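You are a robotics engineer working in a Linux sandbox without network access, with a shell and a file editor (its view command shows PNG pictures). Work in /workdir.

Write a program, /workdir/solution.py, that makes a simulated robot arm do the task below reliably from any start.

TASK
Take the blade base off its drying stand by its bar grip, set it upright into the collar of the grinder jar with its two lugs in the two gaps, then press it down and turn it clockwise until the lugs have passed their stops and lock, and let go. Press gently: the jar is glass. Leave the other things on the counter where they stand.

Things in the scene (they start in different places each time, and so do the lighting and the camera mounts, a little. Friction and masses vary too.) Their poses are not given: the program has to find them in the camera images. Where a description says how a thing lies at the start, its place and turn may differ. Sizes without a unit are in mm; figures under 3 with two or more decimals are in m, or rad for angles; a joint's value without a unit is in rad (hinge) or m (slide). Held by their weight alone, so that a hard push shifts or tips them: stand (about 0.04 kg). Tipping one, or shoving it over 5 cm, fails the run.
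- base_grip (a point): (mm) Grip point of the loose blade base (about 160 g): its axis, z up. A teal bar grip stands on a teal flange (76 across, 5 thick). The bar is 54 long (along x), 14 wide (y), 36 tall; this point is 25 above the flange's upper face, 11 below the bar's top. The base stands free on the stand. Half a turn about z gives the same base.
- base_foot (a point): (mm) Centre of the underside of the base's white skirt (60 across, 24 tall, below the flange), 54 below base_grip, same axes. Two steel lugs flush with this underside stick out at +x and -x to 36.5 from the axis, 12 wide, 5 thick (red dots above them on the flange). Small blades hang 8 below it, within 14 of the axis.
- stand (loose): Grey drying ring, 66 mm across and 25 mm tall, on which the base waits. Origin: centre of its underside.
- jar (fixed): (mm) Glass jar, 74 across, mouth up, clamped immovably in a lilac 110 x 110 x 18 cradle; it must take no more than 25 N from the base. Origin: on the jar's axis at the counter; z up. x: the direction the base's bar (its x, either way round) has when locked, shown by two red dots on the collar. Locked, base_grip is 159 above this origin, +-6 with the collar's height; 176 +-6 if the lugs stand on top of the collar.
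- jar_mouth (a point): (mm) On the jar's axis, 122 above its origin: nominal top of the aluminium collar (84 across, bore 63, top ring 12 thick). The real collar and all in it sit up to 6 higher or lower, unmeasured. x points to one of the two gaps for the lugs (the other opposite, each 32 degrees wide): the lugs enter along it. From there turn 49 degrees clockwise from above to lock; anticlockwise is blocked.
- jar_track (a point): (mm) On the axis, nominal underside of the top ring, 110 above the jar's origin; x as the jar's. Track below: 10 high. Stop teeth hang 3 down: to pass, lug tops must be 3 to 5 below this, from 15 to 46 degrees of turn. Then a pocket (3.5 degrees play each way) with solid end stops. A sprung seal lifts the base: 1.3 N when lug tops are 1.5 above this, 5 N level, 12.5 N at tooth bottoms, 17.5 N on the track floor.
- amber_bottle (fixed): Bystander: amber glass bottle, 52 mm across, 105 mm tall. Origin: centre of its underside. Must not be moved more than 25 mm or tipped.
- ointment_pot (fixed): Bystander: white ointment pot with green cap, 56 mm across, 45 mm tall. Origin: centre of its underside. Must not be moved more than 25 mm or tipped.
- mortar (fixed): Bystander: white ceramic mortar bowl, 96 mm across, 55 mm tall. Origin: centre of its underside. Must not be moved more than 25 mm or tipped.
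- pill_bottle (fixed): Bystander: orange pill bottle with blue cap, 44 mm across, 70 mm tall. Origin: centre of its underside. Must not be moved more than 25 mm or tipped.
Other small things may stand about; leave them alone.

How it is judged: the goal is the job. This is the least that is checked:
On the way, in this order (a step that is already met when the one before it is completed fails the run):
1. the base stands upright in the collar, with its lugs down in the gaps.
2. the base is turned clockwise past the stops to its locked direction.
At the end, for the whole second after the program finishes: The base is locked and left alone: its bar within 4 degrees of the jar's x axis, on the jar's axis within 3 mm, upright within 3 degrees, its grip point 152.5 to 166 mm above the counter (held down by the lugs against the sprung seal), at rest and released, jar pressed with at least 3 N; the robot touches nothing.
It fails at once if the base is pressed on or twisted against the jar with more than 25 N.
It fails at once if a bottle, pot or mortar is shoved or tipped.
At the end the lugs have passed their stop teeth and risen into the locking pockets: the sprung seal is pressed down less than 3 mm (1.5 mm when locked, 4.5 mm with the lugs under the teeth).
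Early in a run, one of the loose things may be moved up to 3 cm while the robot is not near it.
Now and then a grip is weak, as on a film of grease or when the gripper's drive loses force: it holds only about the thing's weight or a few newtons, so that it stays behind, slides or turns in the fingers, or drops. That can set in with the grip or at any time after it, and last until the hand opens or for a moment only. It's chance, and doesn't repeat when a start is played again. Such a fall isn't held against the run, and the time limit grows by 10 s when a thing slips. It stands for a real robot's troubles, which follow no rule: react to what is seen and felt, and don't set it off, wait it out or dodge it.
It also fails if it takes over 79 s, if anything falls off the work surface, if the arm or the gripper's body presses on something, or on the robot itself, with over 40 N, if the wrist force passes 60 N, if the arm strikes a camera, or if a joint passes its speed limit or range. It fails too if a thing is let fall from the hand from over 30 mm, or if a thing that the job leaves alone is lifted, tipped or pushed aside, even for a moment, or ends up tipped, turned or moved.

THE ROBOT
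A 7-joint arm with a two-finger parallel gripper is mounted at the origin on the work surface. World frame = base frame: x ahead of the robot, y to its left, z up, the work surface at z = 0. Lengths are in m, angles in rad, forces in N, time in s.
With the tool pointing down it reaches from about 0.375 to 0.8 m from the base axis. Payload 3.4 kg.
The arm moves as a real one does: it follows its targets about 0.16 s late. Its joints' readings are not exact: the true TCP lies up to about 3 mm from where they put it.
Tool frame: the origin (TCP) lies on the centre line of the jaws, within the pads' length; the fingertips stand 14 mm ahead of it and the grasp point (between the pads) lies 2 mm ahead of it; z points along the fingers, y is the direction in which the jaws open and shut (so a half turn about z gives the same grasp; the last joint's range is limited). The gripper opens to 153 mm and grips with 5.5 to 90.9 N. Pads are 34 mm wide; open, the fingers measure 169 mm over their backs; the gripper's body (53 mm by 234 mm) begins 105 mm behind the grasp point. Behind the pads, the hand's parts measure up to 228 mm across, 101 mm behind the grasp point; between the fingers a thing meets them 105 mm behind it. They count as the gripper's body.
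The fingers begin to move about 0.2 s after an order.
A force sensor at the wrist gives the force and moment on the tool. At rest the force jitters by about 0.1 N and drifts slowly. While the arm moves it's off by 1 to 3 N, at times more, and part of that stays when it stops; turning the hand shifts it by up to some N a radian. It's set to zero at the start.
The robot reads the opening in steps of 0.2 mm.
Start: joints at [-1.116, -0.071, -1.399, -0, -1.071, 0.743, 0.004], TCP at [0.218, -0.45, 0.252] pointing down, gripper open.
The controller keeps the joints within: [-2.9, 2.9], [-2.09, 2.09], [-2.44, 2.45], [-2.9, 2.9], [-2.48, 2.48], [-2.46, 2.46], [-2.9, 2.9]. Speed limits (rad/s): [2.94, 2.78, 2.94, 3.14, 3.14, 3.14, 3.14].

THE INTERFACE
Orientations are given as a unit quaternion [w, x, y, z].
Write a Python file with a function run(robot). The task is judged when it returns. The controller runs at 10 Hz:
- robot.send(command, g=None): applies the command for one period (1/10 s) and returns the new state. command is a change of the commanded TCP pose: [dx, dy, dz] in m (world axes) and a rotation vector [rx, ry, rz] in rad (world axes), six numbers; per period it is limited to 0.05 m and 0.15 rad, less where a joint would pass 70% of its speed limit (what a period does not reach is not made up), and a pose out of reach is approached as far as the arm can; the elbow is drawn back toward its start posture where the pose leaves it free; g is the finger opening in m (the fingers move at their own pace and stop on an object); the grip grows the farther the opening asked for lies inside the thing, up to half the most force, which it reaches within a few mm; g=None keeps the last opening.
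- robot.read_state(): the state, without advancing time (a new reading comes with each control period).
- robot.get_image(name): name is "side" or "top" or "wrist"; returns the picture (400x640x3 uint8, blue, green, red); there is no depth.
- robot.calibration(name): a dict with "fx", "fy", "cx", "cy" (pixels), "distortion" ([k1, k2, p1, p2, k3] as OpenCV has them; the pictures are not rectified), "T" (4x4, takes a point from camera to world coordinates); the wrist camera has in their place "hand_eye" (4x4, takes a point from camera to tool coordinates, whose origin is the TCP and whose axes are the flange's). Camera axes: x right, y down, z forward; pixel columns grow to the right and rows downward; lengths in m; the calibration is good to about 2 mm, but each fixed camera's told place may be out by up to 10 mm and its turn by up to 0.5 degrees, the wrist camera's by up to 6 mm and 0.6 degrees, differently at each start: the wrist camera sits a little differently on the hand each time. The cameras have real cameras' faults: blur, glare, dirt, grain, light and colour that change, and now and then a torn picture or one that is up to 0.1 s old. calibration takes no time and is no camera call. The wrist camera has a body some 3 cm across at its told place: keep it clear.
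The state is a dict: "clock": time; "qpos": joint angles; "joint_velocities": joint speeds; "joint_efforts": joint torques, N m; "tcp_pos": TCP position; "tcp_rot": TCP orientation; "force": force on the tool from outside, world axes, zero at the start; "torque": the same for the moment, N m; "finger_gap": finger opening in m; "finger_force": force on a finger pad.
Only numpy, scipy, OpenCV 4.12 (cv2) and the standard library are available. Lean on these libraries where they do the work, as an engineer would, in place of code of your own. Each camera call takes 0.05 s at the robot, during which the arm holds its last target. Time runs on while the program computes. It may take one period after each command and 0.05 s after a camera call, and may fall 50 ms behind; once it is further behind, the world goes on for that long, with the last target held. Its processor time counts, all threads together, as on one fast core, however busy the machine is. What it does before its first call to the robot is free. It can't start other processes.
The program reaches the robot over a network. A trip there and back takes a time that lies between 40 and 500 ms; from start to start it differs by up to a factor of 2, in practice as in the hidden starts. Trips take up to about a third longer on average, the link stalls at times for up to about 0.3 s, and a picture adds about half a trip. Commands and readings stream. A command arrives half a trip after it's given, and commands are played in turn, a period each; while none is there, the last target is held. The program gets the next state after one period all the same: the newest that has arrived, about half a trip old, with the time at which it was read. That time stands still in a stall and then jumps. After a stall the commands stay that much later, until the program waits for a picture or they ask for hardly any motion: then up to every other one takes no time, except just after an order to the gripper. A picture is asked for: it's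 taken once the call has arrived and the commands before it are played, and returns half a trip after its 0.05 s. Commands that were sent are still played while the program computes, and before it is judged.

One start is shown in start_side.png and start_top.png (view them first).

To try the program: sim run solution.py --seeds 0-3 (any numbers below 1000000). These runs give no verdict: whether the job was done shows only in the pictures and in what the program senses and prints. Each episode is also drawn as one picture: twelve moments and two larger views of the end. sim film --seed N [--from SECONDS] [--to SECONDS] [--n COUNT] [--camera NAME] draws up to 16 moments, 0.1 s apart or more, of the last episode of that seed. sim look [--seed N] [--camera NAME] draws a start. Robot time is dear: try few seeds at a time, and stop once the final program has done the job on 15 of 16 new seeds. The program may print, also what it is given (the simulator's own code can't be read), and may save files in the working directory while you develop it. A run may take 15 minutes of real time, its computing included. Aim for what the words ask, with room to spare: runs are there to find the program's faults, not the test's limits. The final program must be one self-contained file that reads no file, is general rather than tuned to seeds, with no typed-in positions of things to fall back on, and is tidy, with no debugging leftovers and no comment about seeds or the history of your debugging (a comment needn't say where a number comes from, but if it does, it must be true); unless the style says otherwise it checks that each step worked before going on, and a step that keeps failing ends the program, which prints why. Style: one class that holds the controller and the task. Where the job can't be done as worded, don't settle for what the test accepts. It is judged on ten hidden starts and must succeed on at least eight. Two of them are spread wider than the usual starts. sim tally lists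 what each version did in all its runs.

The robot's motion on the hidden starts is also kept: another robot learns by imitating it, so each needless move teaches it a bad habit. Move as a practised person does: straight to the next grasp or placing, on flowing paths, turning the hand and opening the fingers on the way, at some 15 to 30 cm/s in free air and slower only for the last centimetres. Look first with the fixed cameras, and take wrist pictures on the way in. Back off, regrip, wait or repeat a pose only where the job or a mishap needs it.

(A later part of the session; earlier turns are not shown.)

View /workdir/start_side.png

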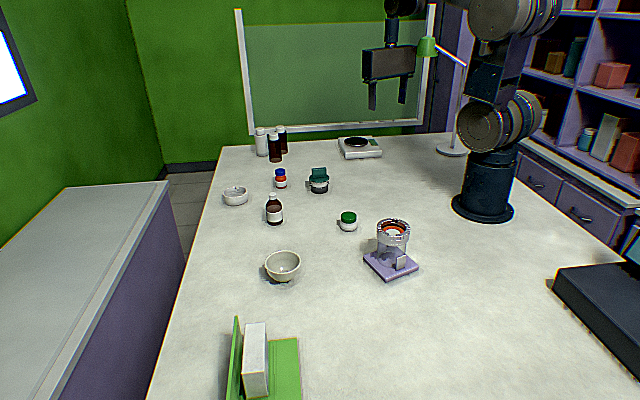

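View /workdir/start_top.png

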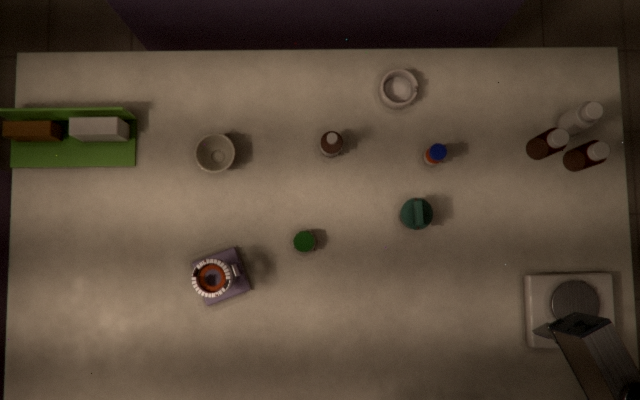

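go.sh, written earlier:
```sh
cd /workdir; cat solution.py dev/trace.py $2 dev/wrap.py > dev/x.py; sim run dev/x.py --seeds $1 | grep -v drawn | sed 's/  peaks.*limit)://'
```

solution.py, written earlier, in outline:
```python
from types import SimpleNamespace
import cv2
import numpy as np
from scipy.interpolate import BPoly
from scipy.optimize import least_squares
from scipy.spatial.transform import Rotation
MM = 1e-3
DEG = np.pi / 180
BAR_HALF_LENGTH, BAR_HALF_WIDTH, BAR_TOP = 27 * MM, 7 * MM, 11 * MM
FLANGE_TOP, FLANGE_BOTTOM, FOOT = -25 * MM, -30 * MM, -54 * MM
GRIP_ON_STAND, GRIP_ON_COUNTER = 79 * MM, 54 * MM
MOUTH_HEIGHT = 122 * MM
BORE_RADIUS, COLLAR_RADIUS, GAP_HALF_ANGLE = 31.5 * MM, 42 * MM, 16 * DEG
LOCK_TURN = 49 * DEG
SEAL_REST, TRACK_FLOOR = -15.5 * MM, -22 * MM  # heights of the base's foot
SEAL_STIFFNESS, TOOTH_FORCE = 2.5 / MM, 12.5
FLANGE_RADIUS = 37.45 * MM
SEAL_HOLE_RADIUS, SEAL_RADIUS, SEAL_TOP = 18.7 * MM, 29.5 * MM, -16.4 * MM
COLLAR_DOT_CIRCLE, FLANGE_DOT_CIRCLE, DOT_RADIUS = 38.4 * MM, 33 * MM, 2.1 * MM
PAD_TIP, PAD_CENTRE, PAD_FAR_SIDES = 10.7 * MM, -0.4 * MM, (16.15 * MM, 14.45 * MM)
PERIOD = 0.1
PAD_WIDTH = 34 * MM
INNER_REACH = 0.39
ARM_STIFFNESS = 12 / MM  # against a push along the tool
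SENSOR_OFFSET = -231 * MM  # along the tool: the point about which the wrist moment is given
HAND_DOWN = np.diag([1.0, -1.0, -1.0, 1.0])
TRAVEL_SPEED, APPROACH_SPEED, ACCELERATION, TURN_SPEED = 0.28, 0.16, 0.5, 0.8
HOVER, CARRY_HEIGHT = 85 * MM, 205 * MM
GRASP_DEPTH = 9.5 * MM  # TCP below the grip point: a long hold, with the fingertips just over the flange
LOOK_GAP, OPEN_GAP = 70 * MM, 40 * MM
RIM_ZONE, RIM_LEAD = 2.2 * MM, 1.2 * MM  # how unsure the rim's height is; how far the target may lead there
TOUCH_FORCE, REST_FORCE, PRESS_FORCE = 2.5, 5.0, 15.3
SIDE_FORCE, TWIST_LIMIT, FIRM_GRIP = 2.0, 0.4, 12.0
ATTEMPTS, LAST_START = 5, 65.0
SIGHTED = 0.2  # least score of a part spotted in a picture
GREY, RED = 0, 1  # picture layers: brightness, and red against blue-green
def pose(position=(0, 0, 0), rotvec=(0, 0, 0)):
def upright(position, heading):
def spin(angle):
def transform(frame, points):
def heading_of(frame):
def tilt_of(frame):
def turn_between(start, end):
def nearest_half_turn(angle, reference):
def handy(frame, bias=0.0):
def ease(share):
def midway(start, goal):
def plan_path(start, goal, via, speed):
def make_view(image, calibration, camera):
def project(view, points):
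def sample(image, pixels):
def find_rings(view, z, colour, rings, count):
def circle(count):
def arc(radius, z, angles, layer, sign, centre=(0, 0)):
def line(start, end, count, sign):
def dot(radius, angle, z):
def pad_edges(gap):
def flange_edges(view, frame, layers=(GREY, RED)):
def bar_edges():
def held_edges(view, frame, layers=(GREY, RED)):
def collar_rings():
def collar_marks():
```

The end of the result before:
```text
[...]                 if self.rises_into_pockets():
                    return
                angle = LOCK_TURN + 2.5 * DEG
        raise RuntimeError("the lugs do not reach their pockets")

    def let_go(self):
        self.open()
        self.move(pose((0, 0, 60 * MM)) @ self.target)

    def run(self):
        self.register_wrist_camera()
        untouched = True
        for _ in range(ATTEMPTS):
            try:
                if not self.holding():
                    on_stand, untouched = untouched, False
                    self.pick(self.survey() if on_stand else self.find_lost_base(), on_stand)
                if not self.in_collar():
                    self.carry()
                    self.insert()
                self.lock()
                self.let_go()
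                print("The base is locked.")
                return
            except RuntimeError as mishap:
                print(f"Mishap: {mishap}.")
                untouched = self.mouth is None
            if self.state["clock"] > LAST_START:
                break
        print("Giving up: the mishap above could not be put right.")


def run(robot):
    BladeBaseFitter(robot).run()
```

```bash
cd /workdir && sed -n 335,545p solution.py; ls dev data | head -150; sim look --seed 110 --camera top
```

```text
def spot_base(view, height):
    """Rough pose of the base, supposing its grip point is at this height, and a score for it:
    the teal patch whose colour and outline are most like the flange's."""
    sightings = []
    for centre, teal in find_rings(view, height + FLANGE_TOP,
                                   lambda red, blue: ((-red - 1.3 * np.abs(blue)) / 0.15).clip(0, 1),
                                   [(0, 37 * MM, 1), (42 * MM, 52 * MM, -1)], 3):
        frame = pose(centre - (0, 0, FLANGE_TOP))
        outline, frame = best_slide(view, flange_edges(view, frame), frame, 6)
        sightings.append((frame, np.sqrt(max(teal, 0) * max(outline, 0))))
    return max(sightings, key=lambda sighting: sighting[1])


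def spot_mouth(view):
    """Rough pose of the jar's mouth, and a score for it: the orange ring most like the seal in its collar."""
    sightings = []
    for centre, orange in find_rings(view, MOUTH_HEIGHT + SEAL_TOP, lambda red, blue: (red / 0.6).clip(0, 1),
                                     [(17 * MM, 29 * MM, 1), (0, 11 * MM, -0.5), (35 * MM, 43 * MM, -0.5)], 3):
        outline, frame = best_slide(view, collar_rings(), pose(centre - (0, 0, SEAL_TOP)), 3)
        sightings.append((frame, np.sqrt(max(orange, 0) * max(outline, 0))))
    return max(sightings, key=lambda sighting: sighting[1])


def locate_pads(view, gap):
    edges = pad_edges(gap)
    return fit_edges(view, edges, search(view, edges, np.eye(4), 22, range(-8, 9, 2)), (3, 3, 4), (0, 0, 0.4))


def locate_collar(view, guess):
    frame = search(view, collar_rings(), guess, 40, (-7, 0, 7))
    frame, _ = fit_edges(view, collar_rings(), frame, (3, 3, 6), windows=(3, 2))
    frame = best_turn(view, collar_marks(), frame)
    return fit_edges(view, collar_edges(), frame, (3, 3, 6), (0, 0, 3), (2.5, 2, 1.5))


def refine_base(view, frame, tilt):
    frame, agreement = fit_edges(view, flange_edges(view, frame), frame, (3, 3, 5), (tilt, tilt, 0))
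    frame = best_turn(view, bar_edges(), frame)
    edges = np.vstack([flange_edges(view, frame, [GREY]), bar_edges()])
    frame, _ = fit_edges(view, edges, frame, (3, 3, 4), (tilt, tilt, 3), (4, 2.5, 1.5) if tilt else (2, 1.5))
    return frame, agreement


def locate_standing_base(view, guess):
    """The base upright at the height of the guess, which is a better gauge of distance than the flange's size."""
    frame, agreement = refine_base(view, search(view, flange_edges(view, guess), guess, 70), 0)
    ray = transform(frame, (0, 0, FLANGE_TOP)) - view.camera[:3, 3]
    error = guess[2, 3] - frame[2, 3]
    return pose(0.7 * error * ray / ray[2]) @ frame, agreement * (abs(error) < 8 * MM)


def locate_fallen_base(view, guess):
    """The base where it has fallen, if bar up: standing on the counter or the stand, or else leaning."""
    guess, score = spot_base(view, guess[2, 3])
    if score < SIGHTED:
        return guess, 0

    def rating(frame):
        return edge_score(view, np.vstack([flange_edges(view, frame), bar_edges()]), frame)

    flange = pose((0, 0, FLANGE_TOP))
    leans = [(0, 0, 0)] + [lean * DEG * spin(way)[:3, 0] for lean in (14, 28) for way in circle(8)]
    starts = [pose((0, 0, height * MM)) @ guess @ flange @ pose(rotvec=lean) @ np.linalg.inv(flange)
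              for lean in leans for height in (0, 12, 24)]
    slides = [best_slide(view, flange_edges(view, start)[::2], start, 16) for start in starts]
    slides.sort(key=lambda slide: -slide[0])
    frame, agreement = max((refine_base(view, start, 8) for _, start in slides[:10]), key=lambda fit: rating(fit[0]))

    level, level_agreement = refine_base(view, search(view, flange_edges(view, guess), guess, 16, (0, 12, 24)), 0)
    if rating(level) > 0.85 * rating(frame):
        frame, agreement = level, level_agreement
        for height in (GRIP_ON_STAND, GRIP_ON_COUNTER):
            if abs(level[2, 3] - height) < 5 * MM:
                frame, agreement = locate_standing_base(view, pose((*level[:2, 3], height)))

    face = np.vstack([arc(radius * MM, FLANGE_TOP, circle(24), GREY, 0)[:, :3] for radius in (12, 21, 30)])
    grey, red = (sample(layer, project(view, transform(frame, face))[None]) for layer in view.layers)
    bar_up = np.mean((red < -0.03) | (grey < 0.3)) > 0.85  # all teal or in deep shade: no white skirt shows
    return frame, agreement * bar_up


def locate_held_base(view, guess):
    """The base between the pads, where it may have slid. A slight lean cannot be seen and is left to the touch."""
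    frame = search(view, held_edges(view, guess), guess, 30, range(-27, 4, 3))
    frame, agreement = fit_edges(view, held_edges(view, frame), frame, (5, 1, 5))
    frame, _ = fit_edges(view, held_edges(view, frame, [GREY]), frame, (2, 1, 2), windows=(1.5, 1.5))
    return frame, agreement


# ---------------------------------------------------------------- the robot's work

class BladeBaseFitter:
    """The controller and the task. A step that goes wrong raises RuntimeError, and run() picks up from there."""

    def __init__(self, robot):
        self.robot = robot
        self.cameras = {name: robot.calibration(name) for name in ("top", "side", "wrist")}
        self.hand_eye = self.cameras["wrist"]["hand_eye"]
        self.state = robot.read_state()
        self.fresh = True  # whether the last period brought a new reading
        self.target = self.tool()
        self.zero = np.zeros(6)  # wrist reading with the base hanging free
        self.mouth = None  # pose of the jar's mouth
        self.hold = None  # pose of the base in the tool frame
        self.squeeze = 0.0  # finger force at the last check
        self.wavered = False  # whether the finger force has dropped since the hold was last known
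        self.askew = False  # whether the base may have shifted or may lean in the fingers

    # ------------------------------------------------------------ sensing

    def tool(self):
        return pose(self.state["tcp_pos"], Rotation.from_quat(self.state["tcp_rot"], scalar_first=True).as_rotvec())

    def reading(self):
        return np.r_[self.state["force"], self.state["torque"]]

    def wrench(self):
        return self.reading() - self.zero

    def excess_gap(self):
        return self.state["finger_gap"] - 2 * BAR_HALF_WIDTH

    def holding(self):
        return -3 * MM < self.excess_gap() < 8 * MM

    def firm_grip(self):
        return abs(self.excess_gap()) < MM and self.state["finger_force"] > FIRM_GRIP

    def check_hold(self):
        if self.excess_gap() < -3 * MM:
            raise RuntimeError("the base has slipped out of the fingers")
        self.wavered |= self.state["finger_force"] < 0.8 * self.squeeze
        self.squeeze = self.state["finger_force"]

    def foot(self, tool=None):
        """The held base's foot relative to the jar's mouth, in world axes."""
        tool = self.tool() if tool is None else tool
        return transform(tool @ self.hold, (0, 0, FOOT)) - self.mouth[:3, 3]

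    def turned(self, tool=None):
        """How far the hand has turned clockwise from the gaps."""
        tool = self.tool() if tool is None else tool
        return nearest_half_turn(heading_of(self.mouth) - heading_of(tool @ self.hold), LOCK_TURN / 2)

    def in_collar(self):
        foot = self.foot()
        return np.linalg.norm(foot[:2]) < 8 * MM and foot[2] < -RIM_ZONE

    def view(self, name):
        image = self.robot.get_image(name)
        self.state = self.robot.read_state()
        camera = self.tool() @ self.hand_eye if name == "wrist" else self.cameras[name]["T"]
        return make_view(image, self.cameras[name], camera)

    def look(self):
        """A wrist picture with the arm at rest. Targets count from the measured pose again, which cancels sag."""
        self.wait(3)
        view = self.view("wrist")
        self.target = self.tool()
        return view

    # ------------------------------------------------------------ moving

    def step(self, target, gap=None):
        clock = self.state["clock"]
        self.state = self.robot.send(np.r_[target[:3, 3] - self.target[:3, 3], turn_between(self.target, target)], gap)
        self.target = target
        self.fresh = self.state["clock"] > clock

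    def wait(self, periods, gap=None):
        for _ in range(periods):
            self.step(self.target, gap)

    def move(self, goal, via=(), speed=TRAVEL_SPEED, gap=None, check=None):
        for target in plan_path(self.target, goal, via, speed):
            self.step(target, gap)
            if check:
                check()

    def nudge(self, down=0.0, turn=0.0, side=None):
        """One small move of the held base: down, clockwise about its axis, and sideways.
        Unless told otherwise it gives way to side forces."""
        if side is None:
            force = self.wrench()[:2]
            side = force * (1 - SIDE_FORCE / max(np.linalg.norm(force), SIDE_FORCE)) * 0.03 * MM * self.fresh
        pivot = transform(self.target @ self.hold, (0, 0, FOOT))
        self.step(upright(pivot + (*side, -down), -turn) @ pose(-pivot) @ self.target)
        self.check_hold()

    def close(self):
        """Closes the fingers and tells whether they have a firm hold on the bar."""
        for _ in range(15):
            touching = self.holding() and self.state["finger_force"] > 1
            self.wait(1, 0.0)
            if self.firm_grip() or self.excess_gap() < -3 * MM or touching and self.fresh:
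                break
        self.squeeze, self.wavered = self.state["finger_force"], False
        return self.firm_grip()

    def open(self):
        for _ in range(15):
            self.wait(1, OPEN_GAP)
            if self.state["finger_gap"] > OPEN_GAP / 2:
                return
        raise RuntimeError("the fingers do not open")

    # ------------------------------------------------------------ finding things

    def register_wrist_camera(self):
        """Corrects the wrist camera's told mount by where it sees the finger pads."""
        for _ in range(3):
data:
c_0_77794213.pkl
c_1_54093001.pkl
c_2_55481144.pkl
c_3_56573810.pkl
d_418372.pkl
d_421422.pkl
d_423322.pkl
d_426587.pkl
d_431225.pkl
d_444273.pkl
d_447888.pkl
d_450663.pkl
r_407285.pkl
r_410474.pkl
r_411610.pkl
r_413349.pkl
r_415359.pkl
r_419900.pkl
r_420886.pkl
r_423746.pkl
r_423771.pkl
r_424258.pkl
r_424442.pkl
r_425043.pkl
r_425542.pkl
r_426405.pkl
r_426696.pkl
r_426772.pkl
r_427338.pkl
r_428019.pkl
r_429535.pkl
r_433569.pkl
r_433942.pkl
r_434032.pkl
r_434271.pkl
r_435849.pkl
r_439095.pkl
r_439575.pkl
r_440397.pkl
r_443242.pkl
r_443342.pkl
r_443803.pkl
r_444417.pkl
r_445557.pkl
r_445604.pkl
r_446318.pkl
r_446661.pkl
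r_447223.pkl
r_448893.pkl
r_448909.pkl
r_451280.pkl
s_0_63912782.pkl
s_10_127688162.pkl
s_11_68846417.pkl
s_12_72878736.pkl
s_13_51779246.pkl
s_14_59280419.pkl
s_15_65241281.pkl
s_1_73059388.pkl
s_2_48757878.pkl
s_3_60159233.pkl
s_4_54093001.pkl
s_5_55481144.pkl
s_6_77794213.pkl
s_7_47591188.pkl
s_8_56573810.pkl
s_9_102722559.pkl
w_0_48757878.pkl
w_1_63912782.pkl
w_2_60159233.pkl
w_3_73059388.pkl

dev:
c.py
ctl.py
drop.py
go.sh
iB.py
iC.py
iD.py
injA.py
injB.py
m.py
p0.py
p1.py
p2.py
pad.py
probe.py
probe2.py
sdbg.py
t1.py
t10.py
t11.py
t12.py
t13.py
t14.py
t15.py
t16.py
t2.py
t3.py
t4.py
t5.py
t6.py
t7.py
t8.py
t9.py
trace.py
vis.py
vis_old.py
wrap.py
x.py
x1.py
x2.py
x3.py
x4.py
picture: /workdir/pics/look_4.png
```

View /workdir/pics/look_4.png

```bash
cd /workdir && cat dev/go.sh dev/wrap.py dev/trace.py; cat dev/t16.py; sim --help; sim look --help
```

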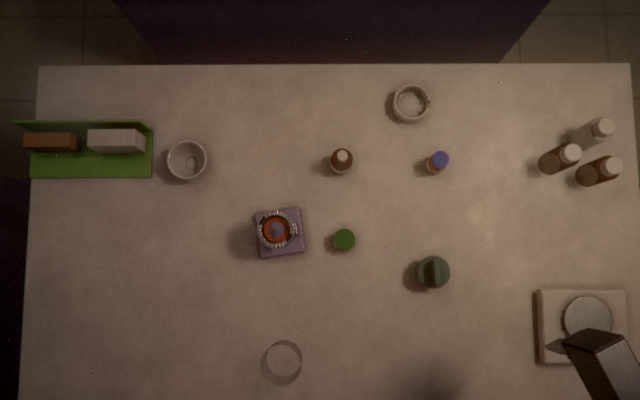

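```text
cd /workdir; cat solution.py dev/trace.py $2 dev/wrap.py > dev/x.py; sim run dev/x.py --seeds $1 | grep -v drawn | sed 's/  peaks.*limit)://'


_run = run
def run(robot):
    import pickle, os
    class W:
        def __init__(s): s.log=[]; s.shots=[]
        def send(s,c,g=None):
            st=robot.send(c,g); s.log.append((np.array(c),g,st)); return st
        def read_state(s): return robot.read_state()
        def calibration(s,n): return robot.calibration(n)
        def get_image(s,n):
            im=robot.get_image(n); s.shots.append((n,im,robot.read_state())); return im
    w=W()
    try: _run(w)
    finally:
        cal={n:robot.calibration(n) for n in ('top','side','wrist')}
        key='%d'%abs(cal['top']['T'][:2,3]@[1e6,1e4])
        print('key',key)
        pickle.dump(dict(cal=cal,log=w.log,shots=w.shots),open('/workdir/data/r_%s.pkl'%key,'wb'))

np.set_printoptions(precision=2,suppress=True,linewidth=200)
def _wrap(name,info):
    f=getattr(BladeBaseFitter,name)
    def g(self,*a,**k):
        try: r=f(self,*a,**k)
        except RuntimeError: print('  [%s raised %.1f]'%(name,self.state['clock'])); raise
        print('  [%s %.1f]'%(name,self.state['clock']),r if name in('twist','rises_into_pockets','pass_rim') else '',*info(self)); return r
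    setattr(BladeBaseFitter,name,g)
_i=lambda s:(s.foot()/MM,round(s.turned()/DEG,1),s.wrench(),round(s.state['finger_force']))
_wrap('pick',lambda s:(s.hold[:3,3]/MM,s.state['tcp_pos']/MM,round(heading_of(s.tool())/DEG)))
_wrap('carry',lambda s:(s.hold[:3,3]/MM,s.mouth[:3,3]/MM,round(heading_of(s.mouth)/DEG),round(s.state['finger_force'])))
for _n in ('pass_rim','press','twist','regrip'): _wrap(_n,_i)
import sys; sys.path.insert(0,'/workdir')
from t1 import tool,crop,pickle,glob,time
from solution import *
np.set_printoptions(precision=2,suppress=True,linewidth=200)
d=pickle.load(open('/workdir/data/r_448909.pkl','rb'));c=d['cal']['wrist']; sh=d['shots']
F,a=locate_pads(make_view(sh[0][1],c,c['hand_eye']),.153); H=np.linalg.inv(F)@c['hand_eye']; print(F[:3,3]/MM,a)
v=make_view(sh[2][1],c,tool(sh[2][2])@H); g,_=spot_base(v,.079); B,a=refine_base(v,g,0); print(B[:3,3]/MM,a); o=[crop(v,flange_edges(v,B),B,90,3)]
T=tool(sh[3][2]); v=make_view(sh[3][1],c,T@H); Hd,a=locate_held_base(v,T@pose((0.0007,0,-.0095))@HAND_DOWN); print((np.linalg.inv(T)@Hd)[:3,3]/MM,a)
J,a=locate_collar(v,pose((.5495,-.068,.122))); print(J[:3,3]/MM,heading_of(J)/DEG,a,sh[3][2]['joint_velocities'])
cv2.imwrite('/workdir/pics/m.png',np.hstack(o+[crop(v,held_edges(v,Hd),Hd,90,3),crop(v,collar_edges(),J,90,3)]))
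for c,g,s in d['log']:
    if 10<s['clock']<15.7: print(round(s['clock'],2),s['tcp_pos']/MM,s['force'],s['torque'],round(s['finger_force']),round(s['finger_gap']/MM,1))
usage: sim [-h] {run,look,film,tally} ...

positional arguments:
  {run,look,film,tally}

options:
  -h, --help            show this help message and exit
usage: sim look [-h] [--seed SEED] [--camera CAMERA]

options:
  -h, --help       show this help message and exit
  --seed SEED
  --camera CAMERA
```

```bash
cd /workdir && cat > dev/shots.py <<'E'
import pickle, numpy as np
def run(robot):
    cal={n:robot.calibration(n) for n in ('top','side','wrist')}
    shots=[(n,robot.get_image(n),robot.read_state()) for n in ('wrist','top','side','top')]
    key='%d'%abs(cal['top']['T'][:2,3]@[1e6,1e4]); print(key)
    pickle.dump(dict(cal=cal,shots=shots,log=[]),open('/workdir/data/q_%s.pkl'%key,'wb'))
E
sim run dev/shots.py --seeds 110 | grep -A1 printed
cat > dev/t17.py <<'E'
import sys,glob,pickle; sys.path.insert(0,'/workdir')
from solution import *
np.set_printoptions(precision=2,suppress=True,linewidth=200)
def tops():
    for f in sorted(glob.glob('/workdir/data/[rdq]_*.pkl')):
        d=pickle.load(open(f,'rb'))
        try: t=[s for s in d['shots'] if s[0]=='top']
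        except Exception as e: continue
        if t: yield f[-12:],d['cal']['top'],t[0][1]
if __name__=='__main__':
  for f,c,im in tops():
    v=make_view(im,c,c['T']); o=[]
    for centre,teal in find_rings(v,GRIP_ON_STAND+FLANGE_TOP,lambda red,blue:((-red-1.3*np.abs(blue))/0.15).clip(0,1),[(0,37*MM,1),(42*MM,52*MM,-1)],3):
        fr=pose(centre-(0,0,FLANGE_TOP)); ol,fr=best_slide(v,flange_edges(v,fr),fr,6); o.append('%.2f/%.2f'%(teal,ol))
    b,s=spot_base(v,GRIP_ON_STAND); m,s2=spot_mouth(v)
    print(f,o,b[:2,3],round(s,2),'|',m[:2,3],round(s2,2), im[150:300,200:450].mean((0,1)).round())
E
python3 dev/t17.py
```

```text
  printed:
    424073
d_418372.pkl ['0.90/0.52', '0.39/0.30', '0.02/0.00'] [0.39 0.27] 0.69 | [ 0.52 -0.22] 0.55 [172. 195. 199.]
d_421422.pkl ['0.97/0.61', '0.04/0.01', '0.03/0.05'] [0.58 0.18] 0.76 | [ 0.44 -0.08] 0.77 [ 88. 106. 122.]
d_423322.pkl ['0.70/0.55', '0.04/0.11', '0.04/0.18'] [ 0.47 -0.13] 0.62 | [0.48 0.15] 0.76 [ 84.  98. 106.]
d_426587.pkl ['0.95/0.61', '0.19/0.25', '0.02/0.01'] [ 0.45 -0.14] 0.76 | [0.56 0.21] 0.7 [139. 165. 178.]
d_431225.pkl ['0.94/0.62', '0.02/0.08', '0.02/0.15'] [ 0.54 -0.1 ] 0.76 | [0.41 0.25] 0.77 [ 99. 114. 128.]
d_444273.pkl ['0.95/0.53', '0.05/0.12', '0.02/0.08'] [ 0.56 -0.23] 0.71 | [0.53 0.07] 0.76 [ 93. 107. 109.]
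d_447888.pkl ['0.96/0.56', '0.06/0.18', '0.02/0.13'] [0.58 0.24] 0.73 | [ 0.5  -0.22] 0.77 [74. 85. 92.]
d_450663.pkl ['0.98/0.59', '0.02/0.10', '0.02/0.05'] [0.51 0.21] 0.76 | [ 0.46 -0.26] 0.78 [101. 113. 129.]
q_424073.pkl ['0.04/-0.02', '0.04/-0.03', '0.03/-0.01'] [0.39 0.18] 0.0 | [0.5  0.13] 0.74 [ 82.  98. 120.]
r_407285.pkl ['0.89/0.62', '0.02/0.01', '0.02/0.10'] [ 0.5  -0.18] 0.74 | [0.46 0.22] 0.76 [ 77.  95. 104.]
r_410474.pkl ['0.79/0.43', '0.31/0.26', '0.05/0.03'] [0.65 0.09] 0.58 | [ 0.51 -0.11] 0.66 [ 84.  98. 110.]
r_411610.pkl ['0.63/0.53', '0.13/0.12', '0.10/0.14'] [0.63 0.2 ] 0.58 | [ 0.52 -0.08] 0.75 [113. 124. 128.]
r_413349.pkl ['0.97/0.64', '0.15/0.09', '0.10/0.07'] [0.59 0.25] 0.79 | [ 0.47 -0.05] 0.75 [72. 86. 98.]
r_415359.pkl ['0.75/0.50', '0.06/-0.00', '0.04/-0.01'] [ 0.49 -0.21] 0.62 | [0.59 0.18] 0.77 [72. 85. 95.]
r_419900.pkl ['0.93/0.53', '0.14/0.33', '0.06/0.18'] [ 0.53 -0.29] 0.71 | [0.42 0.12] 0.78 [ 82.  89. 106.]
r_420886.pkl ['0.70/0.66', '0.02/-0.03', '0.02/0.05'] [0.5  0.15] 0.68 | [ 0.51 -0.18] 0.74 [ 64.  91. 105.]
r_423746.pkl ['0.61/0.43', '0.08/0.23', '0.07/0.08'] [0.44 0.28] 0.51 | [ 0.56 -0.19] 0.77 [121. 125. 125.]
r_423771.pkl ['0.79/0.62', '0.09/0.08', '0.09/0.08'] [ 0.52 -0.11] 0.7 | [0.44 0.09] 0.76 [73. 92. 97.]
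r_424258.pkl ['0.98/0.61', '0.05/0.10', '0.04/0.06'] [ 0.6  -0.21] 0.77 | [0.58 0.15] 0.75 [120. 139. 149.]
r_424442.pkl ['0.97/0.56', '0.07/0.15', '0.03/0.26'] [ 0.63 -0.15] 0.73 | [0.47 0.06] 0.78 [79. 87. 89.]
r_425043.pkl ['0.99/0.60', '0.03/0.03', '0.02/0.04'] [0.59 0.2 ] 0.77 | [ 0.44 -0.15] 0.77 [63. 78. 85.]
r_425542.pkl ['0.24/0.49', '0.06/-0.02', '0.05/-0.01'] [0.45 0.13] 0.34 | [ 0.48 -0.27] 0.74 [123. 142. 167.]
r_426405.pkl ['0.89/0.57', '0.03/0.10', '0.03/0.00'] [ 0.57 -0.13] 0.71 | [0.55 0.13] 0.75 [ 71.  89. 101.]
r_426696.pkl ['0.89/0.66', '0.03/0.03', '0.02/0.03'] [ 0.47 -0.04] 0.76 | [0.59 0.17] 0.77 [69. 83. 89.]
r_426772.pkl ['0.96/0.67', '0.10/0.09', '0.10/0.19'] [ 0.43 -0.17] 0.81 | [0.43 0.22] 0.77 [74. 84. 92.]
r_427338.pkl ['0.98/0.56', '0.05/0.11', '0.04/0.33'] [0.66 0.16] 0.74 | [ 0.44 -0.2 ] 0.72 [ 90. 100. 110.]
r_428019.pkl ['0.91/0.63', '0.01/0.10', '0.01/0.03'] [ 0.54 -0.01] 0.76 | [0.48 0.17] 0.74 [ 88. 105. 111.]
r_429535.pkl ['0.98/0.62', '0.32/0.24', '0.08/0.17'] [0.49 0.18] 0.78 | [ 0.47 -0.05] 0.76 [90. 99. 97.]
r_433569.pkl ['0.99/0.68', '0.12/0.29', '0.05/0.29'] [0.56 0.05] 0.82 | [ 0.48 -0.28] 0.79 [65. 79. 79.]
r_433942.pkl ['0.99/0.61', '0.10/0.30', '0.05/-0.03'] [ 0.53 -0.2 ] 0.78 | [0.55 0.09] 0.49 [ 92. 105. 109.]
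r_434032.pkl ['0.93/0.63', '0.03/0.06', '0.02/0.04'] [0.48 0.1 ] 0.76 | [ 0.53 -0.22] 0.79 [61. 81. 92.]
r_434271.pkl ['0.73/0.70', '0.05/0.18', '0.04/0.41'] [ 0.44 -0.13] 0.71 | [0.6  0.25] 0.72 [ 74. 100. 130.]
r_435849.pkl ['0.30/0.55', '0.08/0.03', '0.04/0.08'] [ 0.6  -0.04] 0.4 | [0.57 0.24] 0.79 [ 65.  83. 101.]
r_439095.pkl ['0.97/0.61', '0.06/0.14', '0.05/0.04'] [ 0.57 -0.22] 0.77 | [0.46 0.15] 0.74 [ 83.  98. 106.]
r_439575.pkl ['0.42/0.57', '0.07/0.18', '0.06/0.10'] [ 0.65 -0.1 ] 0.49 | [0.48 0.14] 0.66 [62. 77. 85.]
r_440397.pkl ['0.97/0.59', '0.02/-0.01', '0.02/0.08'] [ 0.53 -0.27] 0.76 | [0.47 0.06] 0.77 [75. 85. 95.]
r_443242.pkl ['0.97/0.67', '0.03/0.08', '0.02/0.01'] [ 0.57 -0.04] 0.81 | [0.51 0.11] 0.79 [59. 75. 85.]
r_443342.pkl ['0.96/0.61', '0.03/0.11', '0.03/0.32'] [0.43 0.17] 0.76 | [ 0.63 -0.06] 0.64 [ 88.  99. 109.]
r_443803.pkl ['0.97/0.61', '0.09/0.20', '0.08/0.21'] [ 0.55 -0.14] 0.77 | [0.61 0.07] 0.74 [ 80. 102.  95.]
r_444417.pkl ['0.98/0.62', '0.02/0.05', '0.02/0.06'] [ 0.61 -0.09] 0.78 | [0.46 0.17] 0.76 [71. 89. 97.]
r_445557.pkl ['0.93/0.61', '0.02/-0.00', '0.02/0.25'] [ 0.59 -0.1 ] 0.75 | [0.53 0.1 ] 0.73 [ 74.  91. 107.]
r_445604.pkl ['0.73/0.59', '0.03/0.01', '0.03/0.01'] [ 0.49 -0.25] 0.65 | [0.41 0.15] 0.77 [60. 73. 81.]
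r_446318.pkl ['0.97/0.58', '0.40/0.32', '0.02/0.00'] [ 0.42 -0.22] 0.75 | [0.52 0.18] 0.78 [82. 91. 91.]
r_446661.pkl ['0.98/0.62', '0.39/0.29', '0.05/0.10'] [0.45 0.12] 0.78 | [ 0.43 -0.11] 0.8 [82. 83. 82.]
r_447223.pkl ['0.94/0.65', '0.02/0.01', '0.02/0.00'] [ 0.49 -0.22] 0.78 | [0.42 0.1 ] 0.76 [75. 89. 97.]
r_448893.pkl ['0.93/0.67', '0.04/-0.01', '0.03/0.09'] [ 0.52 -0.16] 0.79 | [0.51 0.14] 0.77 [72. 82. 95.]
r_448909.pkl ['0.77/0.52', '0.11/0.08', '0.07/0.25'] [0.6  0.19] 0.63 | [ 0.56 -0.06] 0.76 [58. 76. 78.]
r_451280.pkl ['0.50/0.62', '0.10/0.11', '0.02/0.17'] [0.42 0.12] 0.55 | [ 0.54 -0.3 ] 0.76 [ 67.  93. 108.]
```

```bash
cd /workdir && cat > dev/t18.py <<'E'
from t17 import *
crops=[]
def logs(im):
    a=cv2.medianBlur(cv2.resize(im,None,fx=1/8,fy=1/8,interpolation=cv2.INTER_AREA),25); a=cv2.resize(a.astype(np.float32),im.shape[1::-1])
    return np.log((im.astype(np.float32)+6)/(a+6))
truth={}
for f,c,im in tops():
    v=make_view(im,c,c['T']); b,s=spot_base(v,GRIP_ON_STAND)
    if f.startswith('q_424073'):
        g=np.array([(x,y,.054) for x in np.arange(.3,.8,.002) for y in np.arange(-.4,.4,.002)]); p=g[np.argmin(np.linalg.norm(project(v,g)-(433,272),axis=1))]
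        fr=pose((p[0],p[1],.079)); o,b=best_slide(v,flange_edges(v,fr),fr,6); print('outline',o,b[:3,3])
    truth[f]=b
    L=logs(im); pts=np.vstack([arc(r*MM,FLANGE_TOP,circle(24),0,0)[:,:3] for r in (15,22,30)])
    S=sample(L,project(v,transform(b,pts))[None])[0]; B,G,R=np.median(S,0)
    print(f,'r-g %.2f b-g %.2f g %.2f'%(np.median(S[:,2]-S[:,1]),np.median(S[:,0]-S[:,1]),G))
    x,y=project(v,transform(b,(0,0,FLANGE_TOP))).astype(int); crops.append(cv2.resize(im[y-30:y+30,x-30:x+30],(150,150)))
pickle.dump(truth,open('/workdir/data/truth.pk','wb'))
while len(crops)%8: crops.append(0*crops[0])
cv2.imwrite('/workdir/pics/m.png',np.vstack([np.hstack(crops[i:i+8]) for i in range(0,len(crops),8)]))
d=pickle.load(open('/workdir/data/q_424073.pkl','rb'))
cv2.imwrite('/workdir/pics/m2.png',np.vstack([np.hstack([s[1] for s in d['shots'][:2]]),np.hstack([s[1] for s in d['shots'][2:]])]))
E
cd dev; python3 t18.py
```

View /workdir/pics/m.png

View /workdir/pics/m2.png

```text
d_418372.pkl r-g -0.24 b-g 0.04 g -0.62
d_421422.pkl r-g -0.44 b-g -0.04 g -0.66
d_423322.pkl r-g -0.39 b-g -0.12 g -0.78
d_426587.pkl r-g -0.41 b-g -0.02 g -0.58
d_431225.pkl r-g -0.37 b-g -0.04 g -0.71
d_444273.pkl r-g -0.38 b-g -0.07 g -0.57
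d_447888.pkl r-g -0.39 b-g -0.03 g -0.66
d_450663.pkl r-g -0.45 b-g -0.03 g -0.65
outline 0.43525153398513794 [ 0.41 -0.23  0.08]
q_424073.pkl r-g -0.11 b-g -0.14 g -0.60
r_407285.pkl r-g -0.50 b-g -0.10 g -0.85
r_410474.pkl r-g -0.21 b-g 0.04 g -0.43
r_411610.pkl r-g -0.28 b-g -0.10 g -0.66
r_413349.pkl r-g -0.80 b-g -0.23 g -1.19
r_415359.pkl r-g -0.20 b-g 0.04 g -0.45
r_419900.pkl r-g -0.37 b-g -0.04 g -0.60
r_420886.pkl r-g -0.48 b-g -0.16 g -0.78
r_423746.pkl r-g -0.23 b-g -0.06 g -0.61
r_423771.pkl r-g -0.44 b-g -0.10 g -0.78
r_424258.pkl r-g -0.45 b-g -0.05 g -0.58
r_424442.pkl r-g -0.60 b-g -0.09 g -0.99
r_425043.pkl r-g -0.51 b-g -0.02 g -0.70
r_425542.pkl r-g -0.10 b-g -0.06 g -0.51
r_426405.pkl r-g -0.37 b-g -0.08 g -0.67
r_426696.pkl r-g -0.60 b-g -0.12 g -0.97
r_426772.pkl r-g -0.70 b-g -0.10 g -0.83
r_427338.pkl r-g -0.50 b-g -0.04 g -0.70
r_428019.pkl r-g -0.44 b-g -0.07 g -0.78
r_429535.pkl r-g -0.62 b-g -0.05 g -0.74
r_433569.pkl r-g -0.54 b-g 0.00 g -0.60
r_433942.pkl r-g -0.50 b-g -0.03 g -0.62
r_434032.pkl r-g -0.53 b-g -0.13 g -0.73
r_434271.pkl r-g -0.48 b-g -0.08 g -0.68
r_435849.pkl r-g -0.17 b-g -0.10 g -0.66
r_439095.pkl r-g -0.49 b-g -0.04 g -0.70
r_439575.pkl r-g -0.30 b-g -0.16 g -0.73
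r_440397.pkl r-g -0.46 b-g -0.06 g -0.62
r_443242.pkl r-g -0.51 b-g -0.04 g -0.70
r_443342.pkl r-g -0.49 b-g -0.08 g -0.72
r_443803.pkl r-g -0.52 b-g -0.06 g -0.61
r_444417.pkl r-g -0.50 b-g -0.02 g -0.66
r_445557.pkl r-g -0.42 b-g -0.06 g -0.75
r_445604.pkl r-g -0.47 b-g -0.22 g -1.52
r_446318.pkl r-g -0.52 b-g 0.03 g -0.81
r_446661.pkl r-g -0.70 b-g -0.02 g -1.04
r_447223.pkl r-g -0.53 b-g -0.11 g -0.69
r_448893.pkl r-g -0.59 b-g -0.14 g -1.02
r_448909.pkl r-g -0.28 b-g -0.06 g -0.53
r_451280.pkl r-g -0.42 b-g -0.23 g -0.78
```

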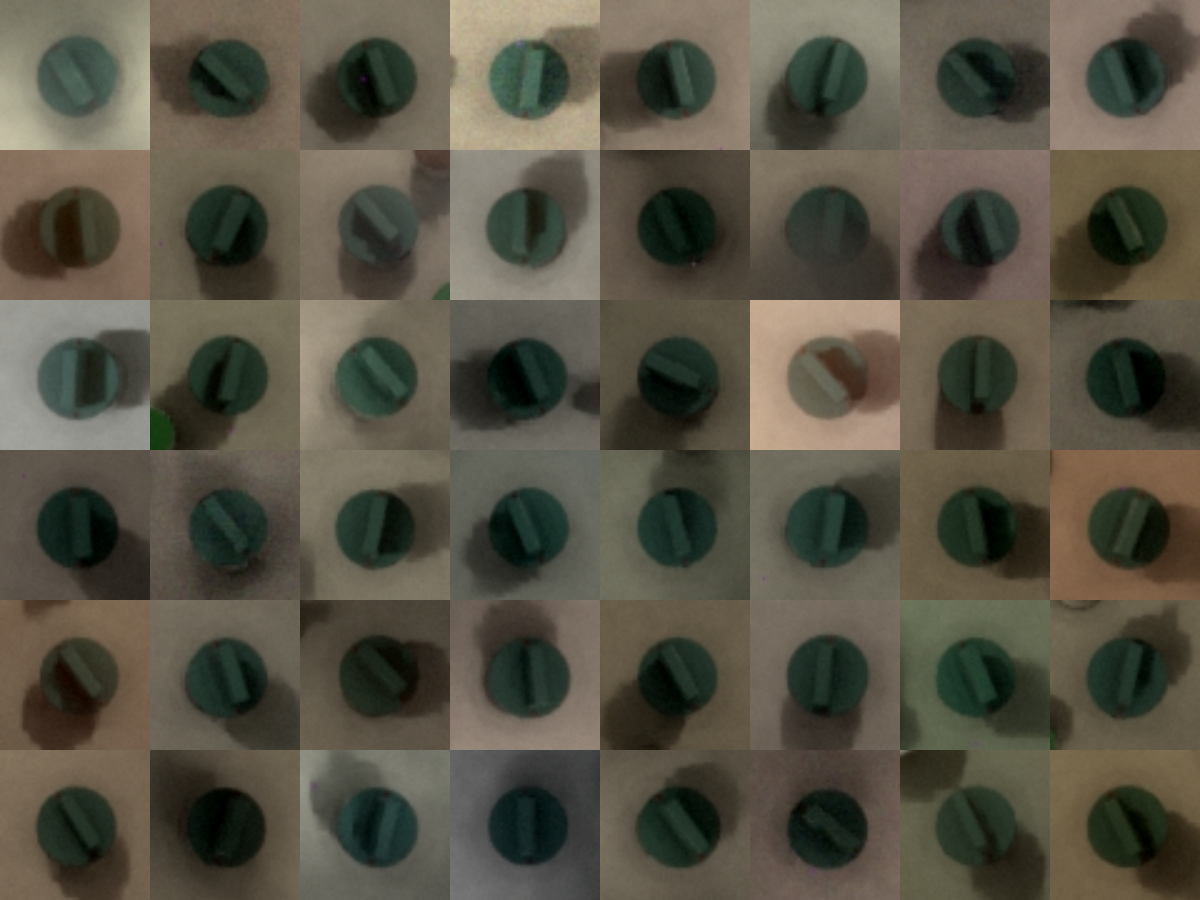

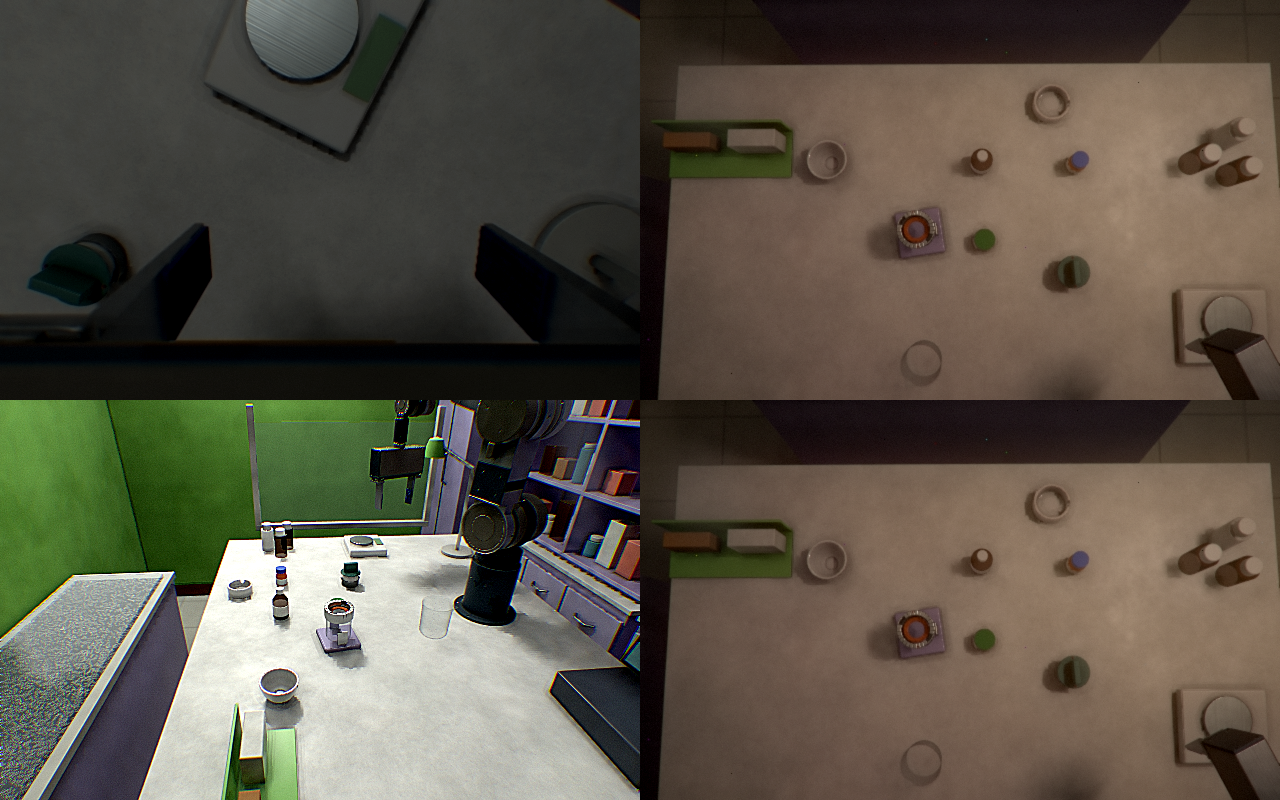

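```bash
cd /workdir/dev && cat > t19.py <<'E'
from t17 import *
truth=pickle.load(open('/workdir/data/truth.pk','rb'))
T=list(tops())
V={'old':lambda r,b:((-r-1.3*np.abs(b))/0.15).clip(0,1),
 'A':lambda r,b:((-r-1.3*(np.abs(b)-0.15).clip(0))/0.15).clip(0,1),
 'B':lambda r,b:((-r-2*(np.abs(b)-0.2).clip(0))/0.15).clip(0,1),
 'C':lambda r,b:((-r-2*np.maximum(b,-b-0.2).clip(0))/0.15).clip(0,1),
 'D':lambda r,b:((-r-2*np.maximum(b,-b-0.2).clip(0))/0.1).clip(0,1),
 'E':lambda r,b:((-r-3*np.maximum(b-0.05,-b-0.2).clip(0))/0.1).clip(0,1)}
def veil(im,col): return (im*0.9+np.array(col)*im[150:300,200:450].mean()).clip(0,255).astype(np.uint8)
for vn,col in dict(none=(0,0,0),red=(0,.05,.15),red2=(0,.08,.3),blue=(.2,.05,0),green=(0,.15,0),white=(.3,.3,.3)).items():
  views=[(f,make_view(veil(im,col) if vn!='none' else im,c,c['T'])) for f,c,im in T]
  for n,fn in V.items():
    R=[]
    for f,v in views:
        t=0;fa=0
        for centre,teal in find_rings(v,GRIP_ON_STAND+FLANGE_TOP,fn,[(0,37*MM,1),(42*MM,52*MM,-1)],4):
            fr=pose(centre-(0,0,FLANGE_TOP)); ol,fr=best_slide(v,flange_edges(v,fr),fr,6); s=np.sqrt(max(teal,0)*max(ol,0))
            if np.linalg.norm(fr[:2,3]-truth[f][:2,3])<.006: t=max(t,s)
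            else: fa=max(fa,s)
        R.append((t,fa))
    R=np.array(R); print(vn,n,'true',np.sort(R[:,0])[:4],'false',np.sort(R[:,1])[-3:],'margin',np.sort(R[:,0]-R[:,1])[:4],'fail',((R[:,0]<.2)|(R[:,0]<R[:,1])).sum())
  print(vn,'mouth',np.sort([spot_mouth(v)[1] for f,v in views])[:4])
E
python3 t19.py
```

```text
none old true [0.   0.34 0.4  0.49] false [0.34 0.34 0.36] margin [-0.03  0.3   0.3   0.32] fail 1
none A true [0.43 0.46 0.55 0.59] false [0.43 0.43 0.43] margin [0.26 0.28 0.28 0.31] fail 0
none B true [0.44 0.46 0.55 0.6 ] false [0.38 0.4  0.41] margin [0.26 0.28 0.31 0.32] fail 0
none C true [0.44 0.46 0.54 0.55] false [0.39 0.4  0.41] margin [0.16 0.27 0.32 0.32] fail 0
none D true [0.49 0.52 0.57 0.59] false [0.41 0.42 0.43] margin [0.19 0.28 0.3  0.35] fail 0
none E true [0.48 0.52 0.57 0.59] false [0.35 0.39 0.41] margin [0.25 0.26 0.32 0.34] fail 0
none mouth [0.49 0.55 0.64 0.66]
red old true [0. 0. 0. 0.] false [0.19 0.21 0.36] margin [-0.36 -0.07 -0.04 -0.04] fail 8
red A true [0.   0.27 0.31 0.44] false [0.31 0.32 0.34] margin [-0.03  0.19  0.2   0.2 ] fail 1
red B true [0.2  0.3  0.31 0.44] false [0.3  0.31 0.34] margin [0.18 0.19 0.2  0.21] fail 1
red C true [0.2  0.3  0.31 0.44] false [0.29 0.34 0.38] margin [0.08 0.16 0.2  0.22] fail 1
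red D true [0.23 0.37 0.38 0.5 ] false [0.33 0.36 0.4 ] margin [0.14 0.19 0.27 0.27] fail 0
red E true [0.   0.36 0.38 0.49] false [0.3  0.3  0.32] margin [-0.04  0.23  0.27  0.27] fail 1
red mouth [0.47 0.53 0.62 0.63]
red2 old true [0. 0. 0. 0.] false [0.12 0.14 0.22] margin [-0.14 -0.1  -0.09 -0.09] fail 24
red2 A true [0. 0. 0. 0.] false [0.28 0.28 0.31] margin [-0.2  -0.12 -0.08 -0.07] fail 7
red2 B true [0. 0. 0. 0.] false [0.28 0.28 0.31] margin [-0.12 -0.08 -0.08 -0.05] fail 5
red2 C true [0. 0. 0. 0.] false [0.24 0.26 0.3 ] margin [-0.26 -0.07 -0.05 -0.04] fail 4
red2 D true [0. 0. 0. 0.] false [0.26 0.29 0.33] margin [-0.08 -0.08 -0.06 -0.04] fail 4
red2 E true [0. 0. 0. 0.] false [0.3  0.3  0.31] margin [-0.14 -0.1  -0.09 -0.05] fail 5
red2 mouth [0.46 0.52 0.61 0.61]
blue old true [0.39 0.46 0.49 0.51] false [0.44 0.45 0.45] margin [0.13 0.13 0.16 0.24] fail 0
blue A true [0.5  0.51 0.57 0.57] false [0.46 0.47 0.49] margin [0.17 0.19 0.21 0.21] fail 0
blue B true [0.5  0.51 0.57 0.58] false [0.46 0.47 0.49] margin [0.17 0.19 0.21 0.21] fail 0
blue C true [0.   0.3  0.3  0.43] false [0.45 0.45 0.46] margin [-0.38 -0.08 -0.02  0.02] fail 3
blue D true [0.   0.36 0.37 0.46] false [0.45 0.46 0.47] margin [-0.39 -0.02  0.04  0.05] fail 2
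blue E true [0.   0.48 0.52 0.52] false [0.45 0.45 0.47] margin [-0.4   0.14  0.14  0.14] fail 1
blue mouth [0.46 0.52 0.6  0.62]
green old true [0.   0.28 0.34 0.41] false [0.31 0.34 0.34] margin [-0.06  0.23  0.28  0.29] fail 1
green A true [0.44 0.53 0.54 0.54] false [0.45 0.46 0.46] margin [0.09 0.14 0.19 0.19] fail 0
green B true [0.44 0.46 0.49 0.51] false [0.42 0.43 0.45] margin [0.09 0.14 0.16 0.18] fail 0
green C true [0.44 0.46 0.49 0.51] false [0.42 0.44 0.47] margin [0.09 0.14 0.16 0.19] fail 0
green D true [0.   0.   0.47 0.47] false [0.46 0.46 0.49] margin [-0.38 -0.25  0.02  0.04] fail 2
green E true [0.   0.   0.   0.46] false [0.42 0.44 0.46] margin [-0.36 -0.35 -0.2   0.02] fail 3
green mouth [0.41 0.47 0.53 0.56]
white old true [0.22 0.37 0.44 0.45] false [0.28 0.3  0.3 ] margin [0.14 0.17 0.17 0.33] fail 0
white A true [0.4  0.4  0.52 0.54] false [0.42 0.42 0.43] margin [0.18 0.19 0.21 0.23] fail 0
white B true [0.4  0.4  0.52 0.54] false [0.41 0.41 0.42] margin [0.17 0.2  0.21 0.23] fail 0
white C true [0.37 0.38 0.4  0.41] false [0.41 0.41 0.42] margin [0.02 0.02 0.1  0.17] fail 0
white D true [0.45 0.46 0.48 0.48] false [0.42 0.42 0.43] margin [0.09 0.09 0.11 0.21] fail 0
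white E true [0.48 0.48 0.53 0.55] false [0.37 0.39 0.4 ] margin [0.2  0.25 0.29 0.31] fail 0
white mouth [0.39 0.44 0.5  0.52]
```

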